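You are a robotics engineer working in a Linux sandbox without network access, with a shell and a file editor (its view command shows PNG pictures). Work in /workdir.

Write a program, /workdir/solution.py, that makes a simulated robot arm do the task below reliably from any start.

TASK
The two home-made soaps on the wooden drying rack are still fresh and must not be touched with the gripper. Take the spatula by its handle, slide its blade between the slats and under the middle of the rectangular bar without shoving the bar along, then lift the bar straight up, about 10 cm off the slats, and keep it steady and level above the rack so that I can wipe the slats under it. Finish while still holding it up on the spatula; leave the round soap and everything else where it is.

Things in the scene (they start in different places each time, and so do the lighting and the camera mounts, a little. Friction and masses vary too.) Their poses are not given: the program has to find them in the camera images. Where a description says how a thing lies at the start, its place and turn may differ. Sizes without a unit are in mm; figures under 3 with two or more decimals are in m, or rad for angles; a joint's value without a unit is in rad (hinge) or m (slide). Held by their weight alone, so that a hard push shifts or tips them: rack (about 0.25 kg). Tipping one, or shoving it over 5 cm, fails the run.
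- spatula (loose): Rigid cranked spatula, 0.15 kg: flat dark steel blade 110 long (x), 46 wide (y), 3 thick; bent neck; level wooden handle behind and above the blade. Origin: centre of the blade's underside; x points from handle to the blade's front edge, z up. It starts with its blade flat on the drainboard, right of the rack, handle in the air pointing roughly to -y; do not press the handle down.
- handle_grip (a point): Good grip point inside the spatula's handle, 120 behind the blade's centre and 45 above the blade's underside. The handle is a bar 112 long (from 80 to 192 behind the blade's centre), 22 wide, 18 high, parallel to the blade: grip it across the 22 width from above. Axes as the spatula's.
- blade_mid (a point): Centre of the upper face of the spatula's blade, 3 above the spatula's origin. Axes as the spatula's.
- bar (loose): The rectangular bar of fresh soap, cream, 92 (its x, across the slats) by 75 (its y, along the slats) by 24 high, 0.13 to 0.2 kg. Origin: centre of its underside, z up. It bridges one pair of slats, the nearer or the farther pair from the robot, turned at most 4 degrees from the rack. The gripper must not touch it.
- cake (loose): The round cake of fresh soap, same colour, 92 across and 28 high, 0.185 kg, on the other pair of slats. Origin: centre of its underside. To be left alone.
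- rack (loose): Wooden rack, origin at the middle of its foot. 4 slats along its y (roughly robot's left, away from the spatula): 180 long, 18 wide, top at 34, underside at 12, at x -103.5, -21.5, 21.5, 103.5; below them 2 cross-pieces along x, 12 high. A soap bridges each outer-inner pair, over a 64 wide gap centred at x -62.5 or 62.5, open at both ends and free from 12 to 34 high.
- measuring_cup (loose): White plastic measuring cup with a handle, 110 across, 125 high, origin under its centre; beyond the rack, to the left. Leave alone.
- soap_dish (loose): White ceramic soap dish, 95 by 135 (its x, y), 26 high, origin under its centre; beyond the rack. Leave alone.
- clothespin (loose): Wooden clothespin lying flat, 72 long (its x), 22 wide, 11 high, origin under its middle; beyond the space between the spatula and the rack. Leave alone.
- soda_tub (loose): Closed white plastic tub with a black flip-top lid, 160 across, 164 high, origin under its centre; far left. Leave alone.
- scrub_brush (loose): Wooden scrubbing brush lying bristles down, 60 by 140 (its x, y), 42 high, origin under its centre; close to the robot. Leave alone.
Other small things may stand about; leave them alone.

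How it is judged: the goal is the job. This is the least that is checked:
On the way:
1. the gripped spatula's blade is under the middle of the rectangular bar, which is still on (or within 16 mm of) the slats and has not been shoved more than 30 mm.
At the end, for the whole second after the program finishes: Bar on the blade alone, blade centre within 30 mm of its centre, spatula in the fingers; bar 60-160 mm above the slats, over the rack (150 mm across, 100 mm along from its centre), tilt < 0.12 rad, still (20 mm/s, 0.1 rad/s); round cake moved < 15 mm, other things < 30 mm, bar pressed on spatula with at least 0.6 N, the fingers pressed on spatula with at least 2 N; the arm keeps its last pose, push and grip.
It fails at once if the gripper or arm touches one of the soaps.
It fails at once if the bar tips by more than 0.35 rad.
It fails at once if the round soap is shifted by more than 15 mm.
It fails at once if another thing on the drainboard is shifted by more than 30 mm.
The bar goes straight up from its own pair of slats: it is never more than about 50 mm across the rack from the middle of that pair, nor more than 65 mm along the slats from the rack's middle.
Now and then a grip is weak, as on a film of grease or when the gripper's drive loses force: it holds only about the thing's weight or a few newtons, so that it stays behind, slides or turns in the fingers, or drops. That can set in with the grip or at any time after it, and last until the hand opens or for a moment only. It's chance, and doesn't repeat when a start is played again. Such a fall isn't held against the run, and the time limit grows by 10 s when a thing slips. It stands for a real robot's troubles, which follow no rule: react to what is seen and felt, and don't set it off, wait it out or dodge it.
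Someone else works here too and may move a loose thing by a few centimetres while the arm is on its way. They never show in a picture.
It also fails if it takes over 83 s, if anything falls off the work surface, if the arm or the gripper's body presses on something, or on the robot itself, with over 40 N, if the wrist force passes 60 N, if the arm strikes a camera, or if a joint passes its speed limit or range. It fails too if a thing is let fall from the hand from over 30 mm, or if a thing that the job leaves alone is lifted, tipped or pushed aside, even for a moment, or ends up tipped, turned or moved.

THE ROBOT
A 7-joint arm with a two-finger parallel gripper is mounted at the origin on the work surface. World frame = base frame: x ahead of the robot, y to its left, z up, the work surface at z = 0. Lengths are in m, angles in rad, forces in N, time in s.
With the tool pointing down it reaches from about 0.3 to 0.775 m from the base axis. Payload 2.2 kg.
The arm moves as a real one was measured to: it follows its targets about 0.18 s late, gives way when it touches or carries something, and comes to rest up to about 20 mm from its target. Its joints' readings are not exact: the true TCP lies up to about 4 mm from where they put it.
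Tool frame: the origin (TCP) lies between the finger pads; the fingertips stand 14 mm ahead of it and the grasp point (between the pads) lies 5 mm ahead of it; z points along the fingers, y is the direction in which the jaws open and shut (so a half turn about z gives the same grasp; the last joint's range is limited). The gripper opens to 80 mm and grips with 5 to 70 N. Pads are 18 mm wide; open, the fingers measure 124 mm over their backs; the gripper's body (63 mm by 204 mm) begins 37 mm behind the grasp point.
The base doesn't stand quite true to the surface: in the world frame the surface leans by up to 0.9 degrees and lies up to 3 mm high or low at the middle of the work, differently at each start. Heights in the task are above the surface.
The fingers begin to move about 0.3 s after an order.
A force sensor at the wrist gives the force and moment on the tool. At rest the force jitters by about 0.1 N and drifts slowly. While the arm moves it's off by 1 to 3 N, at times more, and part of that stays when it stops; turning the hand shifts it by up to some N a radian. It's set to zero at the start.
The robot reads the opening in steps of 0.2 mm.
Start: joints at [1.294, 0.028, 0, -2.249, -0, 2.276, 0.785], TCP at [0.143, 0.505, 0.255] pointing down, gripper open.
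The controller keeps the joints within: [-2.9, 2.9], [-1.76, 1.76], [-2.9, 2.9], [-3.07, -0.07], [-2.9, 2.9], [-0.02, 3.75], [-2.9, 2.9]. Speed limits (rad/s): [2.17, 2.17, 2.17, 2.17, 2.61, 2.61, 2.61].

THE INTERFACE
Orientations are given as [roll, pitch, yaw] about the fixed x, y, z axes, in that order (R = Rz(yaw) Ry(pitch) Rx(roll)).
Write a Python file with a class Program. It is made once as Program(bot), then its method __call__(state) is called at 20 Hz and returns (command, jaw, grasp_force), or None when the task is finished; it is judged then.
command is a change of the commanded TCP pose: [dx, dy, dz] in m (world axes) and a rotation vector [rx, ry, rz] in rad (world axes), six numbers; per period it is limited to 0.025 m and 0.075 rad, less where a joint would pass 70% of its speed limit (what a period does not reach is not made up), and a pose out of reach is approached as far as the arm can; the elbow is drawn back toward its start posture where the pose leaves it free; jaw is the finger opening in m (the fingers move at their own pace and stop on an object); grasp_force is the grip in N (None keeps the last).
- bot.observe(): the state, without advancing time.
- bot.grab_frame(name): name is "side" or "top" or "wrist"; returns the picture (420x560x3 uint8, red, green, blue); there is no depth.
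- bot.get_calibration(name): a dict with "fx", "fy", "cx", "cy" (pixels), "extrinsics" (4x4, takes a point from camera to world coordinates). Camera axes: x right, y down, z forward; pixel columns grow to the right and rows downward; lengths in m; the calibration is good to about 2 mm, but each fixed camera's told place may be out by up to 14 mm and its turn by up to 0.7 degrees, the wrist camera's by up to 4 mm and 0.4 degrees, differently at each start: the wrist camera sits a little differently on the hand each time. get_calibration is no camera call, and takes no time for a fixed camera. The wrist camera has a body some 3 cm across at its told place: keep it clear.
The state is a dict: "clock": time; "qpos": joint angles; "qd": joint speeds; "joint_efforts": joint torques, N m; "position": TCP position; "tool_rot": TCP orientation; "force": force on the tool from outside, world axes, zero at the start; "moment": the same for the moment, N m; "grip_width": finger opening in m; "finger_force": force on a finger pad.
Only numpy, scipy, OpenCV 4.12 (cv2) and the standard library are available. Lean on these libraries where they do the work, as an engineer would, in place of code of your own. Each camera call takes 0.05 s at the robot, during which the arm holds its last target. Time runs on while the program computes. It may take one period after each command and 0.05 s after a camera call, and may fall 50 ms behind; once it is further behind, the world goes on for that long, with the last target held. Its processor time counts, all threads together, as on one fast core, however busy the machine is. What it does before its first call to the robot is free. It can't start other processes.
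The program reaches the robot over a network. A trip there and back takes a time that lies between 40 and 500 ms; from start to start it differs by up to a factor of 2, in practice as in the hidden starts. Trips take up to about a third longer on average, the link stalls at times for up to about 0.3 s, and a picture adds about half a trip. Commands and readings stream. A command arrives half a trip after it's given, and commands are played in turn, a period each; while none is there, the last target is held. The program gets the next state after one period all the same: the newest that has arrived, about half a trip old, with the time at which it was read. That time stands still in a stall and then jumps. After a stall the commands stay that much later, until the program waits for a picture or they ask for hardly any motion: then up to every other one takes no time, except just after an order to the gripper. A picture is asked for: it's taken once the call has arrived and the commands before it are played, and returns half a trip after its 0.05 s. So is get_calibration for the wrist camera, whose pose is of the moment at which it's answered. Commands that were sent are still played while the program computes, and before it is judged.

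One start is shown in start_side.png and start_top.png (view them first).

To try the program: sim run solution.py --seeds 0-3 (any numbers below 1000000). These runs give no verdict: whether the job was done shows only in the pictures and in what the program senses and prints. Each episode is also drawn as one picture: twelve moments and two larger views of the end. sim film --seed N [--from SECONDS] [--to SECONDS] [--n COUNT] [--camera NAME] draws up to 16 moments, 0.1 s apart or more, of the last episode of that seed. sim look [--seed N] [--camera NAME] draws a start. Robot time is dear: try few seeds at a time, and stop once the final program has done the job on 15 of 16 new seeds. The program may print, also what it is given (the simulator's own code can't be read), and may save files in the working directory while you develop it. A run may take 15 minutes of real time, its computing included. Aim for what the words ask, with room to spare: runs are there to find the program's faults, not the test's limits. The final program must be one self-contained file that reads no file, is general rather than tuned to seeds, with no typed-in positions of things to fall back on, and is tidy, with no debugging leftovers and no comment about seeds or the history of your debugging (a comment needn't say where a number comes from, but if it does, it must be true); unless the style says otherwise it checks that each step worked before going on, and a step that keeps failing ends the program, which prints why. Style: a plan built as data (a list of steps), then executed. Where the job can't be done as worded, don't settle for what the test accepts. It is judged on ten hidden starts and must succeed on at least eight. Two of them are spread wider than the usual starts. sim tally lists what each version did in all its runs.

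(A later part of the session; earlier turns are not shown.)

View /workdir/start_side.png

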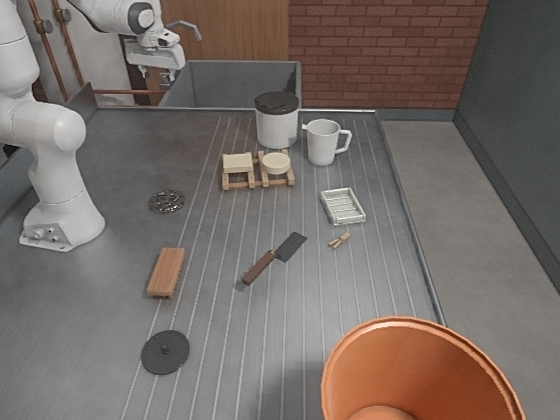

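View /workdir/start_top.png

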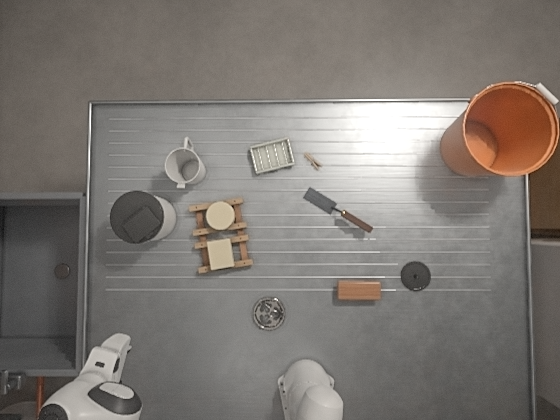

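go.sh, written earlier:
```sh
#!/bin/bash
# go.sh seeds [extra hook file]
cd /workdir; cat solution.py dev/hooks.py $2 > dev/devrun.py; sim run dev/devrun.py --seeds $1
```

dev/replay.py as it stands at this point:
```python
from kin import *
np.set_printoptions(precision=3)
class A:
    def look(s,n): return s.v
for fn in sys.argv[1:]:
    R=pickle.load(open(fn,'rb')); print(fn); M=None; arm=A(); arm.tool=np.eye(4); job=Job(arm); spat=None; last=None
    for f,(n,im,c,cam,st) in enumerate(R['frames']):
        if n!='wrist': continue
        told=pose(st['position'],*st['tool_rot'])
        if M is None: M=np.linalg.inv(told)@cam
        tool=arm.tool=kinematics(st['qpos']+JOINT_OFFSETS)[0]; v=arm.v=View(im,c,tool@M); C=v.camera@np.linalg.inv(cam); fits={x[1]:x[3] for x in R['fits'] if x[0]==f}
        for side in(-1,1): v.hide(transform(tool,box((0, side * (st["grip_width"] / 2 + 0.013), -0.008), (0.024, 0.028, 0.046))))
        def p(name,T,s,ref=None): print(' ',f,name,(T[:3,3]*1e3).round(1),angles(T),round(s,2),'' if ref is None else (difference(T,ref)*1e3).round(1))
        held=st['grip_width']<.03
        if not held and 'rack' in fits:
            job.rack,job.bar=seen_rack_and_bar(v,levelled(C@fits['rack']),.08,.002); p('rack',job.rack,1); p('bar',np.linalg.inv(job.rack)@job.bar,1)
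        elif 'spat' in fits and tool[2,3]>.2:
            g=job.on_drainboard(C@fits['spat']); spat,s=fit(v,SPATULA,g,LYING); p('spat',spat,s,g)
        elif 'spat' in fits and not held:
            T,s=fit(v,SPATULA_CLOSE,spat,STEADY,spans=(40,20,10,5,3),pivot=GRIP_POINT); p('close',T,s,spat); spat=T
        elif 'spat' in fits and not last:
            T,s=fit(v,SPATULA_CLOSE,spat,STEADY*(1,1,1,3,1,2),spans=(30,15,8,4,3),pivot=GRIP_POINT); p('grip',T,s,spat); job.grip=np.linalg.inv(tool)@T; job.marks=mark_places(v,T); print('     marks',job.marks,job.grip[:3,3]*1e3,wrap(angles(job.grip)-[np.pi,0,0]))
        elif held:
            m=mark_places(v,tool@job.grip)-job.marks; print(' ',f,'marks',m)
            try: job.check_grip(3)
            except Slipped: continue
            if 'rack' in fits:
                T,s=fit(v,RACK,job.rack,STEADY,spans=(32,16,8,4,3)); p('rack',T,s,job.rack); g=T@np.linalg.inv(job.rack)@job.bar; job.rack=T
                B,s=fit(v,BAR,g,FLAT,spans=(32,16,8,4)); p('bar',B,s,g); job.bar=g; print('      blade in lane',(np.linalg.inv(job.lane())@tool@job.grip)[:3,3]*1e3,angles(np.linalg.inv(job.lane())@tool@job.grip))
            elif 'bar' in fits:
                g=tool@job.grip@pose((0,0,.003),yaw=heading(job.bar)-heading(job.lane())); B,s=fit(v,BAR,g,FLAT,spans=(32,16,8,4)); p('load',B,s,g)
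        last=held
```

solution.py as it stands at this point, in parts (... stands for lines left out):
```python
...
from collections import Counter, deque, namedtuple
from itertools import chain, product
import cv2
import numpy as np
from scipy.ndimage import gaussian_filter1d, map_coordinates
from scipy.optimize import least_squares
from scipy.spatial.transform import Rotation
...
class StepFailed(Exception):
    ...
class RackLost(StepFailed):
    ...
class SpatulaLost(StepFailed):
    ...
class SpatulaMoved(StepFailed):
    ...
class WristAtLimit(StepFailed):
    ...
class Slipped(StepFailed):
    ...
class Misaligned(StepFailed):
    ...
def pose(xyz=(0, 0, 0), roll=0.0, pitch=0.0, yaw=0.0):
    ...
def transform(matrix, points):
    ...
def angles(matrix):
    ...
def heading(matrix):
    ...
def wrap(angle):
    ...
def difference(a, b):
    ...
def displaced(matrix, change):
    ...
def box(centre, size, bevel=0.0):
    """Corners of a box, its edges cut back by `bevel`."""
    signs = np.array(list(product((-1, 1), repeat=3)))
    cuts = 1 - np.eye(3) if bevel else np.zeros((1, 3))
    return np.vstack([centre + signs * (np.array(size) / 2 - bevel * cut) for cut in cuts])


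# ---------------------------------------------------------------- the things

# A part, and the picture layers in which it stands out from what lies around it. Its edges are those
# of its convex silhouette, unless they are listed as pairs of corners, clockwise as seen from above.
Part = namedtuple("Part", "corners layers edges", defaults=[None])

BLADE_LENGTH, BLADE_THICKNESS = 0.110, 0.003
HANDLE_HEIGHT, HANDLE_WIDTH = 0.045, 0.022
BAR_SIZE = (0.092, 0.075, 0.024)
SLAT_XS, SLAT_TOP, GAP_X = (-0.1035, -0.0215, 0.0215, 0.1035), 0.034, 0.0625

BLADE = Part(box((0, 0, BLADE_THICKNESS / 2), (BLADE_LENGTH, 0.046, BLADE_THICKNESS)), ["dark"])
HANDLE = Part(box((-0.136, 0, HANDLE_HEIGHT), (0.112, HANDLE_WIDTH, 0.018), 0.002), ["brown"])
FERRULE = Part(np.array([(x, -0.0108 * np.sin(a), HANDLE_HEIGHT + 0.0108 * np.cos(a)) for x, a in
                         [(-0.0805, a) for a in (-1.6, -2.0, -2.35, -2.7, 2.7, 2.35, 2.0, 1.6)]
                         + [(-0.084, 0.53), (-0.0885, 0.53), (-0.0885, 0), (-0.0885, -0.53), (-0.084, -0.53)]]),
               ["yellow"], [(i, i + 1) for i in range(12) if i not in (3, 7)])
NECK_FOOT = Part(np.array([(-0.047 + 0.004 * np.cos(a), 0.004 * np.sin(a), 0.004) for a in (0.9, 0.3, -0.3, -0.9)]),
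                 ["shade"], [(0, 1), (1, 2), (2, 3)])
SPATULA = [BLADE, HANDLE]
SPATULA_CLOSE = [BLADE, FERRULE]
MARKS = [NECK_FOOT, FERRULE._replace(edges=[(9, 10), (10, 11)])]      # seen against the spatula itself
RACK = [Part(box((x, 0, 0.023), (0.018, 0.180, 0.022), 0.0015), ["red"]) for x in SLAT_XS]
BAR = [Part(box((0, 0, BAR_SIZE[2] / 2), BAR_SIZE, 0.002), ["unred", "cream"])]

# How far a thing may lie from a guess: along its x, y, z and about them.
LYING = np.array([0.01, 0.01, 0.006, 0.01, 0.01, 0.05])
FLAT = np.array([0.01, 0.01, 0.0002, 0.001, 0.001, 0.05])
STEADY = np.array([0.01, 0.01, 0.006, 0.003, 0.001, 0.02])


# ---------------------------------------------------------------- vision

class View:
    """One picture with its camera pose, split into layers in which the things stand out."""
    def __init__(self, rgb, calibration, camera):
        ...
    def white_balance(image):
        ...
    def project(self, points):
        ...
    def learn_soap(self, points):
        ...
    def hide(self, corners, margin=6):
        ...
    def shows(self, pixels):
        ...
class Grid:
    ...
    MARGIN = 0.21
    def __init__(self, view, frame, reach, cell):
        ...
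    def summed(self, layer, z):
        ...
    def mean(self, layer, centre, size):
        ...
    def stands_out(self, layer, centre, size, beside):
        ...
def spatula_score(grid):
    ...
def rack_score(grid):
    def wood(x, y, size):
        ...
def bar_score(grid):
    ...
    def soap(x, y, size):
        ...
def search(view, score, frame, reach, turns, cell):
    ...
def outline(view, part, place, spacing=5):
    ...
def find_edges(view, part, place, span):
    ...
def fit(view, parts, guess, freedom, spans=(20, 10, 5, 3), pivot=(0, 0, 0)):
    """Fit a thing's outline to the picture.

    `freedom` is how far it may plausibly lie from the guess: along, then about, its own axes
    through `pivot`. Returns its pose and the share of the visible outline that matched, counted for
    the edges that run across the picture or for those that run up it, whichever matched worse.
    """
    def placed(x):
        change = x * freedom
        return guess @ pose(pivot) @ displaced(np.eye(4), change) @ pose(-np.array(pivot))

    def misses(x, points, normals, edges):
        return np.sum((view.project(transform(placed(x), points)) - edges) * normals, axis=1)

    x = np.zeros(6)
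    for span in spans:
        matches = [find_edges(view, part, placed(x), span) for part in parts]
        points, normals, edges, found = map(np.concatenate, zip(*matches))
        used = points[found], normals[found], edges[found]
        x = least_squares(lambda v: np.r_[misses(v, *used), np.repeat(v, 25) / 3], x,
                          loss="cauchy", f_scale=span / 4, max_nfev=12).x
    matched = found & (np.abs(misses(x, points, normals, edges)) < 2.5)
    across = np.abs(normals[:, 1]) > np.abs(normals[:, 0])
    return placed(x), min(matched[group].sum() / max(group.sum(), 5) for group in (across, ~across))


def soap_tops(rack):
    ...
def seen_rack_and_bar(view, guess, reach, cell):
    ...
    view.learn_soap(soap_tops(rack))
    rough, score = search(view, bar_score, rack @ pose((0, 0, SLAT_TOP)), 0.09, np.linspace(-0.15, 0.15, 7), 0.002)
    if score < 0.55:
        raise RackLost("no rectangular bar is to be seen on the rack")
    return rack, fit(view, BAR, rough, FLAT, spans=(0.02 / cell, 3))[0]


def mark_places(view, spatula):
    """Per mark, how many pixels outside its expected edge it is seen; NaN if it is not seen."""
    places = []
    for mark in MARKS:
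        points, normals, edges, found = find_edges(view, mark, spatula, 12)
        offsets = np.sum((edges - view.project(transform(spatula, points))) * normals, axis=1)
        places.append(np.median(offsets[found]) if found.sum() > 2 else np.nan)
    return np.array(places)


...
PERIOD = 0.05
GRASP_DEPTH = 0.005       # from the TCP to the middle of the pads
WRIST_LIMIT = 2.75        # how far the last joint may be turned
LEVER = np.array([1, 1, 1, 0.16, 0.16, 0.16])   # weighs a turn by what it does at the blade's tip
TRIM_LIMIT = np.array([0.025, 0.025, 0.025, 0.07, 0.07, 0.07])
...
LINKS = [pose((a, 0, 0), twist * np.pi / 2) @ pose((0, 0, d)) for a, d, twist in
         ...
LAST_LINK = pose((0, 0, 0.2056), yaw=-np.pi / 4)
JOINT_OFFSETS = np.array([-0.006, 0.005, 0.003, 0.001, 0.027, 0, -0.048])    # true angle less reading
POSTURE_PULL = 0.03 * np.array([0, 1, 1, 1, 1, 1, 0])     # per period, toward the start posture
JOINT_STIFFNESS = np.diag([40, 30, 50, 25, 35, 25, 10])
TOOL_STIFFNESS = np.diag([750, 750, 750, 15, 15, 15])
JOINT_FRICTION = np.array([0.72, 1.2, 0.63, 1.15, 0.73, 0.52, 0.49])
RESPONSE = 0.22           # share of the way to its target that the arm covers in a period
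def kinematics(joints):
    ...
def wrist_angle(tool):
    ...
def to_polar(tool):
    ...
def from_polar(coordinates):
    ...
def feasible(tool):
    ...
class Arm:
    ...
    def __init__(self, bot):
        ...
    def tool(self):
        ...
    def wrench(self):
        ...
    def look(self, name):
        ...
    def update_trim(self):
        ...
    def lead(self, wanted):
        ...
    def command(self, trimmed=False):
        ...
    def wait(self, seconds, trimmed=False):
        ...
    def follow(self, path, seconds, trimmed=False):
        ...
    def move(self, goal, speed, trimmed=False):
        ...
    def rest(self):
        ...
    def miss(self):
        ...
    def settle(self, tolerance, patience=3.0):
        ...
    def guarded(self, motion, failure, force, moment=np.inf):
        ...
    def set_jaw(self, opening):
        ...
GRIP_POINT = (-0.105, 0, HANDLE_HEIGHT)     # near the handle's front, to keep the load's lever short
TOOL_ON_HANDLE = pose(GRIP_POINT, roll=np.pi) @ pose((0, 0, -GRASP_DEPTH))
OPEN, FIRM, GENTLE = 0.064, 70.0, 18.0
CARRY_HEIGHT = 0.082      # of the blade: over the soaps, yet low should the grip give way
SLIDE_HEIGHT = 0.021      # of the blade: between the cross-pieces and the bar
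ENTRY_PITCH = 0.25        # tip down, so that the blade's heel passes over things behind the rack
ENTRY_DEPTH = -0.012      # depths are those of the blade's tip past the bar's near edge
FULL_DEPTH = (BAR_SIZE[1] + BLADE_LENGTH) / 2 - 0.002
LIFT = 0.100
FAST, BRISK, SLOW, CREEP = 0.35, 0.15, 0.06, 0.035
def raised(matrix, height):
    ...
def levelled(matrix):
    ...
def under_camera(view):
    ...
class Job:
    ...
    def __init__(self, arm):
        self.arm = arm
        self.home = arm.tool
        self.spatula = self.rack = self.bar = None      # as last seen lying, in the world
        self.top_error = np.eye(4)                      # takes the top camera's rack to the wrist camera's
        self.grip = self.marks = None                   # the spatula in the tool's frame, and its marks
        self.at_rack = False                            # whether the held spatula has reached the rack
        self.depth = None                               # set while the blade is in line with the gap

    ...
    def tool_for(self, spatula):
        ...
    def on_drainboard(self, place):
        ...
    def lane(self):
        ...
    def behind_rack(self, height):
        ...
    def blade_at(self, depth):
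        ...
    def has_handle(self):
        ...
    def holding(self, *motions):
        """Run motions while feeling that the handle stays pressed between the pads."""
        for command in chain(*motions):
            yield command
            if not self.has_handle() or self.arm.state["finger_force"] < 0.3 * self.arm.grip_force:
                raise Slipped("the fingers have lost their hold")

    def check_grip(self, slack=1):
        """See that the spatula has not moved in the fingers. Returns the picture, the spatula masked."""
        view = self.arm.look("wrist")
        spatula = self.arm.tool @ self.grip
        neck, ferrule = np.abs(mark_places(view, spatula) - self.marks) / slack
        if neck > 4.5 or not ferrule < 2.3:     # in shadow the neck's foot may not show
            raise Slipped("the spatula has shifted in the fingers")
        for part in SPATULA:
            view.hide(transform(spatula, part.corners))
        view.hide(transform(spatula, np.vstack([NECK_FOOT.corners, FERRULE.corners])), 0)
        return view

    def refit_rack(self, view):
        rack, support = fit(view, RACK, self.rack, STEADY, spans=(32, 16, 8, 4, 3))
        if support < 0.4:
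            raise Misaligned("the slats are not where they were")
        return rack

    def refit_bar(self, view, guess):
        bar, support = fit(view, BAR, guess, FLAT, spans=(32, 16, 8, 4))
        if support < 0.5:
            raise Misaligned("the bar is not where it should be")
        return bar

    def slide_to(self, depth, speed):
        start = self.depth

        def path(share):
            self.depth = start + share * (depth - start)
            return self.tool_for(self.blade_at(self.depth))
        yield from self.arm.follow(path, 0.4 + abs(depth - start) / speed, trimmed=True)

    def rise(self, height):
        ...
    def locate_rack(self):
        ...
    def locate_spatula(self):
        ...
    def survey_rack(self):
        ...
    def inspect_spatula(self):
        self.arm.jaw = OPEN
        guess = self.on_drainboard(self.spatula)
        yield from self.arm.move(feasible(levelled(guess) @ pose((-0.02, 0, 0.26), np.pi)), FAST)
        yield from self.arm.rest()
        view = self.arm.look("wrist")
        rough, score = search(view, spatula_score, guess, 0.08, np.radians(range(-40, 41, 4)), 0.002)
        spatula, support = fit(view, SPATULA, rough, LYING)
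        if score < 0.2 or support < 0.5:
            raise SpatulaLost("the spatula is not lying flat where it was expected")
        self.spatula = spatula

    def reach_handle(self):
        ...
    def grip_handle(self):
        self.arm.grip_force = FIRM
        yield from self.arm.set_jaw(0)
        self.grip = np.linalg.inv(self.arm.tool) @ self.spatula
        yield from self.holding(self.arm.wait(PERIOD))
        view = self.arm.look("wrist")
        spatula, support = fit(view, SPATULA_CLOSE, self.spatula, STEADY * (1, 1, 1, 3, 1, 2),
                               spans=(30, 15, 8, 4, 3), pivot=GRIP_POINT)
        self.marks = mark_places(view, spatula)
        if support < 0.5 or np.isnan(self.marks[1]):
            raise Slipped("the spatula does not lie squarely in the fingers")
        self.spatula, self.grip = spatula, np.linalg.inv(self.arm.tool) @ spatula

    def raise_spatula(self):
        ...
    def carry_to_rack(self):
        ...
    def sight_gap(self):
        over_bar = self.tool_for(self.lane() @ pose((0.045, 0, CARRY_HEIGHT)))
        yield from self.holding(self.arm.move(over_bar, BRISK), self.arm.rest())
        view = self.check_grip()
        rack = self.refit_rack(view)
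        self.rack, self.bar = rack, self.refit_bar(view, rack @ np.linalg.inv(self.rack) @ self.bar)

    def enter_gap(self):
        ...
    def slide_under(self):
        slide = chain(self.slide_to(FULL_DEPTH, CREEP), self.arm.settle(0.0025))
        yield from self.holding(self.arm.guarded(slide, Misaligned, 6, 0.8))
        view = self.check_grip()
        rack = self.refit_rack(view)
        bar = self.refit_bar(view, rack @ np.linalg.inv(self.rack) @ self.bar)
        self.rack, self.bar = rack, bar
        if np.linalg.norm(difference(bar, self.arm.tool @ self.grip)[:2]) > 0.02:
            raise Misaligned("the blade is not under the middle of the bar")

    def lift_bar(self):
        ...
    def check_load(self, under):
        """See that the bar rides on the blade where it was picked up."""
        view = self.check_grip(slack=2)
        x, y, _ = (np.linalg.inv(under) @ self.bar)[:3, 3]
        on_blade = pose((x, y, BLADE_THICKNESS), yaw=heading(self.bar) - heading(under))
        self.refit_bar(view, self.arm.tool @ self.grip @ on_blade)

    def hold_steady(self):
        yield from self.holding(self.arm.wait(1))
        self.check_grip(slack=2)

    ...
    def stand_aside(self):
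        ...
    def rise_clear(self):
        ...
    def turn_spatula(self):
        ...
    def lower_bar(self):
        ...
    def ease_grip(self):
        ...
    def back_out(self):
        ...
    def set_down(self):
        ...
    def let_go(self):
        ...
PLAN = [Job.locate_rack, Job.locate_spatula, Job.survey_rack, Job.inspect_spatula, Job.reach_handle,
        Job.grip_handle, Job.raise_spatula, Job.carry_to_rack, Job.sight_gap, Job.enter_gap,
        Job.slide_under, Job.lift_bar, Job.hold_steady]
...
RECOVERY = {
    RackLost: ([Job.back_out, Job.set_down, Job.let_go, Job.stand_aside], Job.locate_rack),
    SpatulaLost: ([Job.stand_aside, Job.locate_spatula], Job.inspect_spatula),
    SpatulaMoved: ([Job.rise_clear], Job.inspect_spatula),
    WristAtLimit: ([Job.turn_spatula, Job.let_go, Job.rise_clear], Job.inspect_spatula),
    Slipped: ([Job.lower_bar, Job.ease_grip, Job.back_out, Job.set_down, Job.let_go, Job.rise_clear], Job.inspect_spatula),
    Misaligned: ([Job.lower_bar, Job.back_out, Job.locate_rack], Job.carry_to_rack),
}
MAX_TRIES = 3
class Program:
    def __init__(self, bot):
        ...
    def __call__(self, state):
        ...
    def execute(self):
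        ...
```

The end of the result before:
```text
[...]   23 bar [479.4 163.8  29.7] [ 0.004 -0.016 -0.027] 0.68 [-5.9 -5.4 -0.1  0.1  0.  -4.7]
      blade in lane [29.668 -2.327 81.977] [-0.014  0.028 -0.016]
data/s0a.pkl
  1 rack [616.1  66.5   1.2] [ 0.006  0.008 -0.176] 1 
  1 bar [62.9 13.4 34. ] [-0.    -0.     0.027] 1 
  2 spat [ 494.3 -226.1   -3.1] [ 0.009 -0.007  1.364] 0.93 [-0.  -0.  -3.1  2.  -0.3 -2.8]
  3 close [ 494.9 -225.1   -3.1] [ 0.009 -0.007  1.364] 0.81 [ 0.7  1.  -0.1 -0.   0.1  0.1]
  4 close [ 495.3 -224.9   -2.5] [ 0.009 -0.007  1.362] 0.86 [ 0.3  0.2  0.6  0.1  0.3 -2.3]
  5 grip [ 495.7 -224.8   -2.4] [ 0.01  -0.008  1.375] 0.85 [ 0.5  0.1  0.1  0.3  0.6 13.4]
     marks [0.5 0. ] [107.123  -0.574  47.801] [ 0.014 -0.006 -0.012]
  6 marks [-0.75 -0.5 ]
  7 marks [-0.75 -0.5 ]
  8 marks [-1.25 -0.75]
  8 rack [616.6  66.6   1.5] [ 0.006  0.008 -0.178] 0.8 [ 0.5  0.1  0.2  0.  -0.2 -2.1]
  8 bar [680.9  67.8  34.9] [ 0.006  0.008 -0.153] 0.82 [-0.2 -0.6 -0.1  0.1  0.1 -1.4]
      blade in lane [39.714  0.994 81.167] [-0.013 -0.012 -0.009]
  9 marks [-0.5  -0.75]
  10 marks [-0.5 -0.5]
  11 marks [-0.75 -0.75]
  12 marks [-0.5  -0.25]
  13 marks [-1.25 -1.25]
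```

```bash
cd /workdir; cat > dev/ed.py <<'E'
s=open('solution.py').read()
def cut(a,b,new=''):
    global s
    i=s.index(a); j=s.index(b,i); s=s[:i]+new+s[j:]
def rep(a,b):
    global s
    assert a in s,a
    s=s.replace(a,b)
def save(): open('solution.py','w').write(s)
E
python3 - <<'E'
exec(open('dev/ed.py').read())
cut("NECK_FOOT = Part","SPATULA = [BLADE, HANDLE]","FERRULE_RIM = FERRULE._replace(edges=[(9, 10), (10, 11)])     # always seen against the handle\nNECK = np.vstack([box((-0.047, 0, 0.004), (0.008,) * 3), box((-0.076, 0, HANDLE_HEIGHT), (0.008,) * 3)])\n")
cut("MARKS = [","RACK = [")
cut("def mark_places","# ------",'''def rim_offset(view, spatula):
    """How many pixels from its expected place the ferrule's rim is seen; NaN if it is not seen."""
    points, normals, edges, found = find_edges(view, FERRULE_RIM, spatula, 12)
    offsets = np.sum((edges - view.project(transform(spatula, points))) * normals, axis=1)
    return np.median(offsets[found]) if found.sum() > 2 else np.nan


''')
cut("    def check_grip","        for part in SPATULA:",'''    def check_grip(self, pixels=2.3):
        """See that the spatula has not moved in the fingers. Returns the picture, the spatula masked."""
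        view = self.arm.look("wrist")
        spatula = self.arm.tool @ self.grip
        if not abs(rim_offset(view, spatula) - self.rim) < pixels:      # a pixel is a droop of 0.014 rad
            raise Slipped("the spatula has shifted in the fingers")
''')
rep('''        for part in SPATULA:
            view.hide(transform(spatula, part.corners))
        view.hide(transform(spatula, np.vstack([NECK_FOOT.corners, FERRULE.corners])), 0)
''','''        for corners in (BLADE.corners, NECK, HANDLE.corners):
            view.hide(transform(spatula, corners))
''')
s=s.replace("check_grip(slack=2)","check_grip(pixels=5)").replace("self.marks = mark_places(view, spatula)","self.rim = rim_offset(view, spatula)").replace("np.isnan(self.marks[1])","np.isnan(self.rim)")
rep("self.grip = self.marks = None                   # the spatula in the tool's frame, and its marks","self.grip = self.rim = None                     # the spatula in the tool's frame; its rim_offset")
rep("return placed(x), min(matched[group].sum() / max(group.sum(), 5) for group in (across, ~across))","return placed(x), [matched[group].sum() / max(group.sum(), 5) for group in (across, ~across)]")
rep('''Returns its pose and the share of the visible outline that matched, counted for
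    the edges that run across the picture or for those that run up it, whichever matched worse.''','''Returns its pose and the shares of the visible outline that matched: of the
    edges that run across the picture, and of those that run up it.''')
s=s.replace("support < 0.5","min(support) < 0.5")
cut("    def refit_rack","    def slide_to",'''    def refit_rack(self, view):
        """Update the rack, and the bar with it, from a close picture."""
        rack, support = max((fit(view, RACK, self.rack, STEADY, spans) for spans in ((6, 3), (24, 12, 6, 3))),
                            key=lambda result: sum(result[1]))
        if min(support) < 0.4:
            raise Misaligned("the slats are not where they were")
        self.rack, self.bar = rack, rack @ np.linalg.inv(self.rack) @ self.bar

''')
rep('''def rim_offset''','''def seen_near_edge(view, bar):
    """The bar's pose, corrected along the slats by its near edge in a close picture."""
    bar, support = max((fit(view, BAR, bar, ALONG_SLATS, spans) for spans in ((8, 4), (40, 16, 8, 4))),
                       key=lambda result: result[1][0])
    if support[0] < 0.5:
        raise Misaligned("the bar is not where it should be")
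    return bar


def rim_offset''')
rep("STEADY = np","ALONG_SLATS = np.array([0.0005, 0.01, 0.0002, 0.001, 0.001, 0.01])\nSTEADY = np")
rep('''        rack = self.refit_rack(view)
        self.rack, self.bar = rack, self.refit_bar(view, rack @ np.linalg.inv(self.rack) @ self.bar)
''','''        self.refit_rack(view)
        self.bar = seen_near_edge(view, self.bar)
''')
rep('''        rack = self.refit_rack(view)
        bar = self.refit_bar(view, rack @ np.linalg.inv(self.rack) @ self.bar)
        self.rack, self.bar = rack, bar
        if np.linalg.norm(difference(bar,''','''        self.refit_rack(view)
        self.bar = seen_near_edge(view, self.bar)
        if np.linalg.norm(difference(self.bar,''')
rep("self.refit_bar(view, self.arm.tool","seen_near_edge(view, self.arm.tool")
save()
h=open('dev/hooks.py').read().replace("mark_places","rim_offset").replace("round(s,2)","np.round(s,2)"); open('dev/hooks.py','w').write(h)
r=open('dev/replay.py').read().replace("mark_places","rim_offset").replace("job.marks","job.rim").replace("round(s,2)","np.round(s,2)").replace("check_grip(3)","check_grip(9)")
r=r.replace("T,s=fit(v,RACK,job.rack,STEADY,spans=(32,16,8,4,3))","T,s=max((fit(v,RACK,job.rack,STEADY,sp) for sp in ((6,3),(24,12,6,3))),key=lambda r:sum(r[1]))").replace("fit(v,BAR,g,FLAT,spans=(32,16,8,4))","max((fit(v,BAR,g,ALONG_SLATS,sp) for sp in ((8,4),(40,16,8,4))),key=lambda r:r[1][0])")
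open('dev/replay.py','w').write(r)
E
python3 dev/replay.py keep/a[123].pkl data/s0a.pkl | grep -v -e marks -e lane; dev/go.sh 4-7
```

```text
keep/a1.pkl
  2 rack [603.5 124.6  -2.7] [-0.001  0.016  0.159] 1 
  2 bar [ 63.1 -13.9  34. ] [-0.    0.   -0.01] 1 
  3 spat [ 427.  -133.7   -0.5] [ 0.012 -0.011  2.524] [0.87 1.  ] [-0.1  0.  -1.4  0.1  0.1 -3.2]
  4 close [ 426.  -132.7   -1.4] [ 0.012 -0.011  2.525] [0.66 1.  ] [-1.1  1.  -0.9 -0.  -0.   1.7]
  5 grip [ 425.3 -132.8   -1.4] [ 0.008 -0.011  2.487] [0.71 1.  ] [ -0.7  -0.2  -0.    3.   -2.7 -38.3]
  8 rack [603.5 125.9  -2.8] [-0.001  0.016  0.155] [1.   0.78] [ 0.   1.3 -0.  -0.1 -0.2 -3.5]
  8 bar [668.  121.6  30.2] [-0.001  0.016  0.144] [0.93 0.75] [-0.5 -0.5 -0.  -0.  -0.  -1.7]
  10 rack [603.2 125.8  -3.3] [-0.001  0.016  0.156] [0.98 0.7 ] [-0.3 -0.1 -0.5  0.2  0.2  1.1]
  10 bar [668.2 122.7  29.7] [-0.001  0.016  0.132] [0.54 0.62] [ -0.    0.7   0.   -0.2  -0.  -14.2]
  11 load [665.5 123.3  43.8] [0.047 0.014 0.154] [0.93 1.  ] [-1.   1.1 -0.2  0.1  0.1 -0. ]
  12 load [665.2 124.  130.6] [0.05  0.022 0.156] [0.84 1.  ] [-1.3  1.1 -0.4  0.3 -0.   3.9]
keep/a2.pkl
  2 rack [615.6 214.1  -2. ] [ 0.01  -0.001 -0.155] 1 
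  2 bar [61.8  5.2 34. ] [-0.     0.    -0.054] 1 
  3 spat [ 475.1 -118.1   -6.7] [-0.007 -0.008  1.655] [0.9 1. ] [ 0.  -0.  -0.9 -1.4 -3.3  0.3]
  4 close [ 494.1 -131.   -39.5] [-0.007 -0.008  1.638] [0.5  0.46] [ 19.  -12.8 -32.8   0.1  -0.  -17.1]
  5 spat [ 491.3 -126.1   -8.1] [-0.007 -0.008  1.657] [0.94 1.  ] [ 0.   0.  -2.3 -1.1 -3.6 -1.6]
  6 close [ 491.  -125.8   -6.9] [-0.007 -0.008  1.658] [0.85 0.94] [-0.3  0.3  1.1  0.   0.2  1.2]
  7 grip [ 490.9 -125.6   -6.9] [-0.005 -0.009  1.658] [0.8  0.98] [-0.1  0.2  0.1 -0.1  1.8  0.3]
  10 rack [615.7 214.3  -1.8] [ 0.01  -0.001 -0.159] [1.   0.71] [ 0.1  0.3  0.2 -0.3 -0.  -3.4]
  10 bar [676.9 209.1  32.2] [ 0.01  -0.001 -0.206] [1. 1.] [-0.6 -0.2 -0.1  0.  -0.1  7.4]
  12 rack [615.4 214.2  -2.1] [ 0.01  -0.001 -0.158] [1.   0.66] [-0.3 -0.1 -0.3 -0.3 -0.3  0.6]
  12 bar [676.8 208.9  32.1] [ 0.01  -0.001 -0.21 ] [0.94 0.92] [-0.4 -0.3  0.  -0.  -0.   2.6]
  13 load [674.7 209.2  47.9] [-0.024  0.007 -0.214] [0.83 0.94] [-4.9 -0.3  3.5 -0.1 -0.  -0.6]
  14 load [676.  207.  129.3] [-0.024  0.016 -0.216] [0.86 0.97] [-3.2 -0.9 -0.   0.1 -0.  -0.2]
keep/a3.pkl
  2 rack [421.7 178.3  -4. ] [ 0.003 -0.017  0.025] 1 
  2 bar [ 63.8 -10.9  34. ] [-0.     0.    -0.045] 1 
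  3 spat [ 637.4 -142.7   -4.9] [-0.013 -0.007  1.289] [0.91 1.  ] [ 0.1  0.  -3.5  0.4  2.7  2.4]
  4 close [ 637.4 -142.2   -5.5] [-0.013 -0.007  1.292] [0.63 1.  ] [-0.   0.5 -0.6 -0.   0.1  2.7]
  5 grip [ 637.6 -141.8   -5. ] [-0.004 -0.007  1.292] [0.75 1.  ] [0.2 0.3 0.5 2.4 8.1 0.3]
  8 rack [421.9 178.4  -5.3] [ 0.003 -0.017  0.023] [0.97 0.78] [ 0.2  0.1 -1.2 -0.2  0.2 -2. ]
  8 bar [485.5 168.7  29.7] [ 0.003 -0.017 -0.014] [1.   0.89] [ 0.1 -0.1 -0.1 -0.1  0.   8.6]
  11 rack [422.1 178.8  -4.2] [ 0.002 -0.017  0.024] [0.97 0.76] [ 0.2  0.4  1.  -0.4  0.2  1.3]
  11 bar [485.8 169.   30.7] [ 0.003 -0.016 -0.013] [0.81 0.5 ] [ 0.2 -0.4 -0.1 -0.1  0.   8.2]
  13 rack [422.3 178.9  -5.6] [ 0.003 -0.016  0.024] [1.   0.67] [ 0.2  0.1 -1.4  0.6  0.2  0.1]
  13 bar [485.7 169.2  29.4] [ 0.003 -0.016 -0.017] [0.85 1.  ] [-0.  -0.3 -0.  -0.1 -0.   3.4]
  15 spat [485.4 -18.1  -5.5] [-0.012 -0.002  1.608] [0.94 1.  ] [ 0.1 -0.  -0.3 -1.   4.4  3.2]
  16 close [485.5 -17.1  -6.3] [-0.012 -0.002  1.609] [0.71 0.8 ] [ 0.1  1.  -0.8 -0.1  0.5  1.1]
  17 grip [485.6 -17.1  -6.3] [-0.004 -0.002  1.61 ] [0.8  0.96] [ 0.1 -0.1 -0.1 -0.2  7.4  0.8]
  20 rack [421.7 178.6  -5.2] [ 0.002 -0.016  0.023] [1.  0.6] [-0.6 -0.3  0.5 -0.5  0.1 -1.3]
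  20 bar [484.6 163.7  29.9] [ 0.003 -0.016 -0.026] [1.  0.6] [-0.6 -5.4  0.   0.  -0.  -3.8]
  23 rack [421.7 178.7  -5.3] [ 0.002 -0.016  0.024] [0.95 0.72] [-0.   0.1 -0.1 -0.3  0.1  0.6]
  23 bar [484.4 163.7  29.7] [ 0.003 -0.016 -0.025] [1.   0.72] [-0.7 -5.6 -0.   0.1 -0.  -4.1]
data/s0a.pkl
  1 rack [616.1  66.5   1.2] [ 0.006  0.008 -0.176] 1 
  1 bar [62.9 13.4 34. ] [-0.    -0.     0.027] 1 
  2 spat [ 494.3 -226.1   -3.1] [ 0.009 -0.007  1.364] [0.93 1.  ] [-0.  -0.  -3.1  2.  -0.3 -2.8]
  3 close [ 494.9 -225.1   -3.1] [ 0.009 -0.007  1.364] [0.81 1.  ] [ 0.7  1.  -0.1 -0.   0.1  0.1]
  4 close [ 495.3 -224.9   -2.5] [ 0.009 -0.007  1.362] [0.86 1.  ] [ 0.3  0.2  0.6  0.1  0.3 -2.3]
  5 grip [ 495.7 -224.8   -2.4] [ 0.01  -0.008  1.375] [0.85 1.  ] [ 0.5  0.1  0.1  0.3  0.6 13.4]
  8 rack [616.6  66.6   1.4] [ 0.006  0.008 -0.179] [1.   0.81] [ 0.5  0.1  0.2  0.  -0.2 -2.6]
  8 bar [680.9  67.8  34.9] [ 0.006  0.008 -0.152] [0.82 1.  ] [-0.2 -0.6 -0.1  0.1  0.  -0.7]
seed 4: ran (72.3 s, 1.68 s of it while the program computed)
  peaks (forces smoothed over 0.04 s; joint_speed as a share of its limit): {'wrist_N': 3.54, 'joint_speed': 0.44}
  printed:
    lag 7 mount [ 0.072 -0.015 -0.078]
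    data/run_55320.pkl
      0.1 s  locate_rack
           0 rack [569.1 240.4   0. ] [ 0.     0.    -0.154] d [ 2.2 -0.3  0. ] sup [0.71 0.  ]
           0 bar [632.6 232.7  34. ] [-0.     0.    -0.206] d [1.9 1.  0. ] sup [0.62 1.  ]
      0.7 s  locate_spatula
      1.4 s  survey_rack
           2 rack [575.7 234.8  -3.7] [-0.007  0.008 -0.153] d [ 0.9 -2.6 -3.7] sup [1.   0.54]
           2 bar [639.4 227.   29.8] [-0.007  0.008 -0.19 ] d [-0.8 -3.   0. ] sup [1. 1.]
      4.2 s  inspect_spatula
           3 spat [ 632.4 -344.9   -2.6] [-0.006 -0.01  -1.874] d [-1.3 -0.3 -1.4] sup [0.91 1.  ]
     10.4 s  reach_handle
           4 spat [ 630.8 -345.2   -4.4] [-0.006 -0.01  -1.872] d [-1.6 -0.3 -1.8] sup [0.87 1.  ]
     15.5 s  grip_handle
           5 spat [ 629.8 -345.2   -4.2] [-0.004 -0.01  -1.866] d [-1.   0.1  0.2] sup [0.86 0.98] inhand [105.5  -0.4  51. ] [ 0.003 -0.001 -0.005]
           marks 5 -0.37499999999998745 miss 1.7
     17.2 s  raise_spatula
           marks 6 -9.000000000000007 miss 3.0
     18.6 s  raise_spatula failed: the spatula has shifted in the fingers
     18.6 s  lower_bar
     18.6 s  ease_grip
     18.6 s  back_out
     18.6 s  set_down
     19.5 s  let_go
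     21.2 s  rise_clear
     22.1 s  inspect_spatula
           7 spat [ 630.7 -343.5   -2.9] [-0.01  -0.009 -1.873] d [-3.4 -0.9 -1.7] sup [0.94 1.  ]
     23.6 s  reach_handle
           8 spat [ 628.8 -344.5   -5. ] [-0.009 -0.009 -1.872] d [-1.9 -1.  -2.1] sup [0.87 1.  ]
     28.8 s  grip_handle
           9 spat [ 628.4 -344.7   -4.3] [-0.006 -0.009 -1.871] d [-0.4 -0.1  0.7] sup [0.84 0.97] inhand [104.6  -0.2  50. ] [ 0.005  0.001 -0.004]
           marks 9 -0.12500000000001252 miss 1.3
     30.4 s  raise_spatula
           marks 10 -9.249999999999984 miss 4.3
     31.8 s  raise_spatula failed: the spatula has shifted in the fingers
     31.8 s  lower_bar
     31.8 s  ease_grip
     31.8 s  back_out
     31.8 s  set_down
     32.7 s  let_go
     33.8 s  rise_clear
     34.9 s  inspect_spatula
           11 spat [ 631.  -343.5   -2.8] [-0.006 -0.009 -1.862] d [-0.7 -0.7 -1.7] sup [0.9 1. ]
     36.6 s  reach_handle
           12 spat [ 629.1 -345.2   -3.5] [-0.006 -0.009 -1.864] d [-1.9 -1.6 -0.6] sup [0.87 1.  ]
     42.8 s  grip_handle
           13 spat [ 628.6 -344.7   -4.2] [-0.006 -0.009 -1.861] d [-0.5  0.4 -0.7] sup [0.86 0.99] inhand [104.2  -0.1  51.8] [ 0.003 -0.002 -0.002]
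           marks 13 -0.49999999999996797 miss 1.2
     44.4 s  raise_spatula
           marks 14 -0.49999999999998074 miss 4.1
     45.8 s  carry_to_rack
           marks 15 0.6249999999999982 miss 5.4
     51.1 s  sight_gap
           marks 16 0.49999999999999345 miss 4.3
           16 rack [575.6 235.4  -3.6] [-0.007  0.008 -0.154] d [-0.   0.5  0.1] sup [1.   0.63]
           16 rack [575.6 235.4  -3.6] [-0.007  0.008 -0.154] d [-0.   0.5  0.1] sup [1.   0.63]
           16 bar [639.1 227.   29.9] [-0.007  0.008 -0.192] d [-0.3 -0.4  0.1] sup [1.   0.89]
           16 bar [639.1 227.   29.9] [-0.007  0.008 -0.192] d [-0.3 -0.4  0.1] sup [1.   0.86]
     53.6 s  enter_gap
           marks 17 0.5000000000000188 miss 1.1
     59.9 s  slide_under
           marks 18 0.37500000000000144 miss 2.4
           18 rack [575.8 235.4  -3.6] [-0.007  0.008 -0.154] d [ 0.1 -0.   0.1] sup [1.   0.76]
           18 rack [575.8 235.4  -3.6] [-0.007  0.008 -0.154] d [ 0.1 -0.   0. ] sup [1.   0.76]
           18 bar [640.2 226.8  29.9] [-0.007  0.008 -0.192] d [ 1.  -0.2 -0. ] sup [1.  0.7]
           18 bar [639.4 227.   30. ] [-0.007  0.008 -0.193] d [ 0.2 -0.  -0. ] sup [1.  0.4]
     64.0 s  lift_bar
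           marks 19 -0.37499999999997596 miss 2.0
           19 bar [641.3 226.6  43.2] [-0.    -0.003 -0.19 ] d [ 0.   0.2 -0. ] sup [0.86 0.  ]
           19 bar [636.9 227.5  43. ] [-0.    -0.003 -0.19 ] d [-4.4  1.1 -0.2] sup [1.   0.92]
           marks 20 -0.25000000000001205 miss 2.5
           20 bar [639.  226.7 128.1] [-0.003  0.01  -0.188] d [-0.   0.3  0. ] sup [0.89 0.  ]
           20 bar [634.4 227.5 128. ] [-0.003  0.01  -0.189] d [-4.6  1.2 -0. ] sup [0.98 0.96]
     69.4 s  hold_steady
           marks 21 -0.49999999999999345 miss 2.5
    Done: the bar is held up on the spatula.
seed 5: ran (45.91 s, 1.46 s of it while the program computed)
  peaks (forces smoothed over 0.04 s; joint_speed as a share of its limit): {'wrist_N': 3.53, 'joint_speed': 0.44}
  printed:
    lag 5 mount [ 0.072 -0.015 -0.078]
    data/run_88587.pkl
      0.1 s  locate_rack
           0 rack [661.9  90.5   0. ] [ 0.     0.    -0.091] d [ 1.8 -0.2  0. ] sup [0.57 0.  ]
           0 bar [592.7  92.5  34. ] [-0.     0.    -0.146] d [-2.7  0.6  0. ] sup [0.75 0.5 ]
      0.8 s  locate_spatula
      1.8 s  survey_rack
           2 rack [662.3  90.2  -5.2] [ 0.008  0.004 -0.083] d [ 0.1 -4.3 -5.2] sup [1.   0.54]
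           2 bar [598.   93.2  29. ] [ 0.008  0.005 -0.145] d [-2.7 -3.  -0. ] sup [0.98 1.  ]
      4.8 s  inspect_spatula
           3 spat [ 597.4 -321.4  -11.7] [-0.004  0.012 -1.655] d [-5.6  1.2 -3.3] sup [0.85 1.  ]
     11.1 s  reach_handle
           4 spat [ 596.4 -321.5  -12.1] [-0.004  0.012 -1.654] d [-1.  -0.1 -0.4] sup [0.84 0.98]
     16.8 s  grip_handle
           5 spat [ 595.6 -321.9  -12.2] [ 0.003  0.012 -1.646] d [-0.9 -0.3 -0.1] sup [0.67 1.  ] inhand [105.6   0.2  50.8] [ 0.009  0.001 -0.008]
           marks 5 2.749999999999977 miss 1.0
     18.4 s  raise_spatula
           marks 6 2.749999999999985 miss 4.0
     19.6 s  carry_to_rack
           marks 7 1.7499999999999765 miss 5.0
     25.1 s  sight_gap
           marks 8 1.7499999999999765 miss 5.0
           8 rack [662.8  89.4  -5.5] [ 0.008  0.004 -0.089] d [ 0.5 -0.8 -0.3] sup [1.   0.52]
           8 rack [662.9  89.5  -5.4] [ 0.008  0.004 -0.089] d [ 0.5 -0.7 -0.2] sup [1.   0.52]
           8 bar [598.6  91.1  28.6] [ 0.008  0.005 -0.144] d [ 0.  -1.7 -0.1] sup [0.94 1.  ]
           8 bar [598.6  91.1  28.6] [ 0.008  0.005 -0.144] d [ 0.  -1.7 -0.1] sup [0.94 1.  ]
     27.5 s  enter_gap
           marks 9 2.24999999999998 miss 2.0
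     33.2 s  slide_under
           marks 10 1.2499999999999771 miss 2.1
           10 rack [663.   90.   -5.1] [ 0.008  0.004 -0.092] d [0.1 0.5 0.4] sup [1.   0.62]
           10 rack [663.   90.   -5.1] [ 0.008  0.004 -0.091] d [0.1 0.6 0.4] sup [1.   0.62]
           10 bar [598.8  91.7  29. ] [ 0.007  0.005 -0.142] d [ 0.1 -0.1 -0. ] sup [0.96 1.  ]
           10 bar [598.9  91.7  29. ] [ 0.007  0.005 -0.142] d [ 0.1 -0.1 -0. ] sup [0.96 1.  ]
     38.0 s  lift_bar
           marks 11 0.5000000000000054 miss 2.4
           11 bar [598.7  91.7  42.1] [-0.    -0.003 -0.139] d [-1.2 -1.1 -0. ] sup [0.77 0.6 ]
           11 bar [595.   92.2  42. ] [-0.    -0.003 -0.14 ] d [-4.9 -0.6 -0.1] sup [0.91 1.  ]
           marks 12 1.500000000000008 miss 2.6
           12 bar [597.8  91.4 127.2] [-0.001  0.009 -0.14 ] d [ 0.1 -0.9  0. ] sup [0.84 0.41]
           12 bar [592.9  92.2 127.2] [-0.001  0.01  -0.142] d [-4.8 -0.1  0. ] sup [0.98 1.  ]
     43.1 s  hold_steady
           marks 13 1.2500000000000022 miss 2.6
    Done: the bar is held up on the spatula.
seed 6: ran (50.03 s, 1.18 s of it while the program computed)
  peaks (forces smoothed over 0.04 s; joint_speed as a share of its limit): {'wrist_N': 3.57, 'joint_speed': 0.37}
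  printed:
    lag 5 mount [ 0.072 -0.015 -0.078]
    data/run_56798.pkl
      0.1 s  locate_rack
           0 rack [649.   58.9   0. ] [ 0.     0.    -0.065] d [-0.2  0.   0. ] sup [0.74 0.  ]
           0 bar [582.5  64.8  34. ] [ 0.     0.    -0.066] d [-6.8  0.   0. ] sup [0.5 0.8]
      0.6 s  locate_spatula
      1.3 s  survey_rack
           2 rack [653.4  56.1   1.5] [ 0.001  0.011 -0.05 ] d [-1.6 -2.4  1.5] sup [1.   0.55]
           2 bar [593.6  63.7  36.1] [ 0.     0.011 -0.07 ] d [-0.5 -1.4  0. ] sup [0.86 0.56]
      5.7 s  inspect_spatula
           3 spat [554.  -72.4   0.8] [0.007 0.007 0.914] d [ 3.4  0.6 -1.6] sup [0.82 1.  ]
      9.0 s  reach_handle
           4 spat [553.9 -72.5   1. ] [0.008 0.006 0.914] d [-0.1 -0.   0.2] sup [0.89 1.  ]
     14.9 s  grip_handle
     15.6 s  grip_handle failed: the fingers have lost their hold
     15.6 s  lower_bar
     15.6 s  ease_grip
     15.7 s  back_out
     15.7 s  set_down
     15.7 s  let_go
     17.4 s  rise_clear
     18.3 s  inspect_spatula
           5 spat [554.2 -72.2   0.7] [0.007 0.008 0.919] d [-0.7  3.3 -1.6] sup [0.84 1.  ]
     19.8 s  reach_handle
           6 spat [554.3 -72.    1. ] [0.008 0.008 0.921] d [0.  0.2 0.3] sup [0.85 0.93]
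     23.7 s  grip_handle
           7 spat [554.5 -72.    1.3] [0.018 0.007 0.923] d [0.2 0.  0.3] sup [0.84 0.97] inhand [105.7   0.9  50.4] [ 0.006  0.003 -0.002]
           marks 7 0.9999999999999964 miss 1.4
     25.2 s  raise_spatula
           marks 8 0.9999999999999736 miss 2.6
     26.6 s  carry_to_rack
           marks 9 0.4999999999999938 miss 4.2
     29.1 s  sight_gap
           marks 10 -1.2499999999999936 miss 3.5
           10 rack [653.   57.2   1.8] [ 0.001  0.011 -0.049] d [-0.3  1.1  0.3] sup [1.   0.66]
           10 rack [653.   57.2   1.8] [ 0.001  0.011 -0.049] d [-0.3  1.1  0.3] sup [1.   0.66]
           10 bar [593.   64.3  36.7] [ 0.001  0.011 -0.074] d [-0.3 -0.3  0.2] sup [1.   0.97]
           10 bar [593.   64.3  36.7] [ 0.001  0.011 -0.074] d [-0.3 -0.3  0.2] sup [1.   0.97]
     31.6 s  enter_gap
           marks 11 -0.2500000000000074 miss 0.8
     36.9 s  slide_under
           marks 12 -0.7499999999999996 miss 1.3
           12 rack [653.   57.2   1.3] [ 0.001  0.011 -0.051] d [-0.  -0.  -0.5] sup [1.   0.63]
           12 rack [653.   57.2   1.3] [ 0.001  0.011 -0.051] d [-0.1 -0.  -0.5] sup [1.   0.63]
           12 bar [593.6  64.3  36.1] [ 0.001  0.011 -0.072] d [ 0.6 -0.1 -0. ] sup [0.9 1. ]
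           12 bar [595.6  64.2  36.1] [ 0.001  0.011 -0.071] d [ 2.6 -0.2 -0.1] sup [0.88 0.6 ]
     42.2 s  lift_bar
           marks 13 -1.4999999999999991 miss 2.2
           13 bar [593.2  64.9  49.3] [ 0.001 -0.    -0.075] d [-0.8 -0.1  0. ] sup [0.91 0.83]
           13 bar [593.2  64.9  49.3] [ 0.001 -0.    -0.075] d [-0.8 -0.1  0. ] sup [0.91 0.83]
           marks 14 -0.9999999999999966 miss 2.8
           14 bar [590.9  64.6 133.9] [-0.003  0.011 -0.076] d [-0.8 -0.1  0. ] sup [0.93 0.67]
           14 bar [588.9  64.7 133.9] [-0.003  0.011 -0.076] d [-2.8  0.   0.1] sup [0.93 1.  ]
     47.2 s  hold_steady
           marks 15 -1.2499999999999936 miss 2.8
    Done: the bar is held up on the spatula.
seed 7: ran (42.03 s, 1.41 s of it while the program computed)
  peaks (forces smoothed over 0.04 s; joint_speed as a share of its limit): {'wrist_N': 3.62, 'joint_speed': 0.36}
  printed:
    lag 7 mount [ 0.072 -0.015 -0.078]
    data/run_97357.pkl
      0.1 s  locate_rack
           0 rack [632.5 162.    0. ] [ 0.     0.    -0.092] d [ 5.3 -0.5  0. ] sup [0.88 0.  ]
           0 bar [625.9 169.7  34. ] [ 0.     0.    -0.192] d [0.8 4.3 0. ] sup [0.  0.7]
      0.8 s  locate_spatula
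      1.7 s  survey_rack
           2 rack [632.9 161.    0.5] [ 0.01  -0.002 -0.1  ] d [ 2.4 -1.1  0.5] sup [1.   0.64]
           2 bar [696.2 153.9  34.6] [ 0.01  -0.002 -0.053] d [-0.5 -3.6 -0. ] sup [0.86 1.  ]
      4.8 s  inspect_spatula
           3 spat [ 446.5 -149.6   -4.5] [-0.008 -0.005  1.946] d [ 2.8  2.2 -1.4] sup [0.88 0.99]
      9.0 s  reach_handle
           4 spat [ 445.4 -148.3   -5.9] [-0.008 -0.005  1.946] d [-1.2  1.2 -1.5] sup [0.87 1.  ]
     14.4 s  grip_handle
           5 spat [ 444.7 -148.1   -5.4] [-0.005 -0.006  1.936] d [-0.6  0.3  0.5] sup [0.88 0.7 ] inhand [104.8  -0.   51.1] [ 0.002 -0.001  0.011]
           marks 5 0.24999999999998232 miss 1.7
     16.2 s  raise_spatula
           marks 6 0.0 miss 2.9
     17.8 s  carry_to_rack
           marks 7 -0.24999999999998235 miss 2.8
     20.6 s  sight_gap
           marks 8 0.24999999999998235 miss 2.5
           8 rack [632.5 162.8   0.7] [ 0.01  -0.002 -0.101] d [-0.5  1.8  0.2] sup [1.   0.77]
           8 rack [632.4 162.8   0.7] [ 0.01  -0.002 -0.101] d [-0.5  1.8  0.2] sup [1.   0.77]
           8 bar [694.7 155.3  34.9] [ 0.01  -0.003 -0.059] d [-1.1 -0.3  0.1] sup [1.   0.91]
           8 bar [694.7 155.3  34.9] [ 0.01  -0.003 -0.059] d [-1.1 -0.3  0.1] sup [1.   0.94]
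     23.4 s  enter_gap
           marks 9 -0.24999999999998235 miss 1.3
     29.2 s  slide_under
           marks 10 -0.24999999999998232 miss 2.0
           10 rack [632.4 162.9   0.7] [ 0.01  -0.002 -0.103] d [-0.1  0.1 -0.1] sup [1.   0.76]
           10 rack [632.4 162.9   0.7] [ 0.01  -0.002 -0.103] d [-0.1  0.1 -0.1] sup [1.   0.76]
           10 bar [695.1 155.3  34.9] [ 0.009 -0.003 -0.06 ] d [ 0.5  0.  -0. ] sup [0.92 0.36]
           10 bar [695.7 155.2  34.9] [ 0.009 -0.003 -0.06 ] d [ 1.1 -0.  -0. ] sup [0.88 0.55]
     33.3 s  lift_bar
           marks 11 -0.500000000000011 miss 1.8
           11 bar [696.  154.6  48.3] [-0.001 -0.003 -0.056] d [-0.  -0.7  0. ] sup [0.84 0.  ]
           11 bar [691.8 154.8  48.4] [-0.001 -0.003 -0.056] d [-4.3 -0.5  0.1] sup [0.91 0.92]
           marks 12 -0.7500000000000099 miss 2.3
           12 bar [693.7 154.4 133.3] [-0.002  0.01  -0.056] d [-0.  -0.7  0. ] sup [0.84 0.  ]
           12 bar [689.8 154.7 133.2] [-0.002  0.01  -0.057] d [-4.  -0.5 -0.1] sup [0.98 1.  ]
     39.1 s  hold_steady
           marks 13 -0.7499999999999934 miss 2.3
    Done: the bar is held up on the spatula.
seed 4 drawn, picture: /workdir/pics/film_13_4.png
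seed 5 drawn, picture: /workdir/pics/film_13_5.png
seed 6 drawn, picture: /workdir/pics/film_13_6.png
seed 7 drawn, picture: /workdir/pics/film_13_7.png
4 run
```

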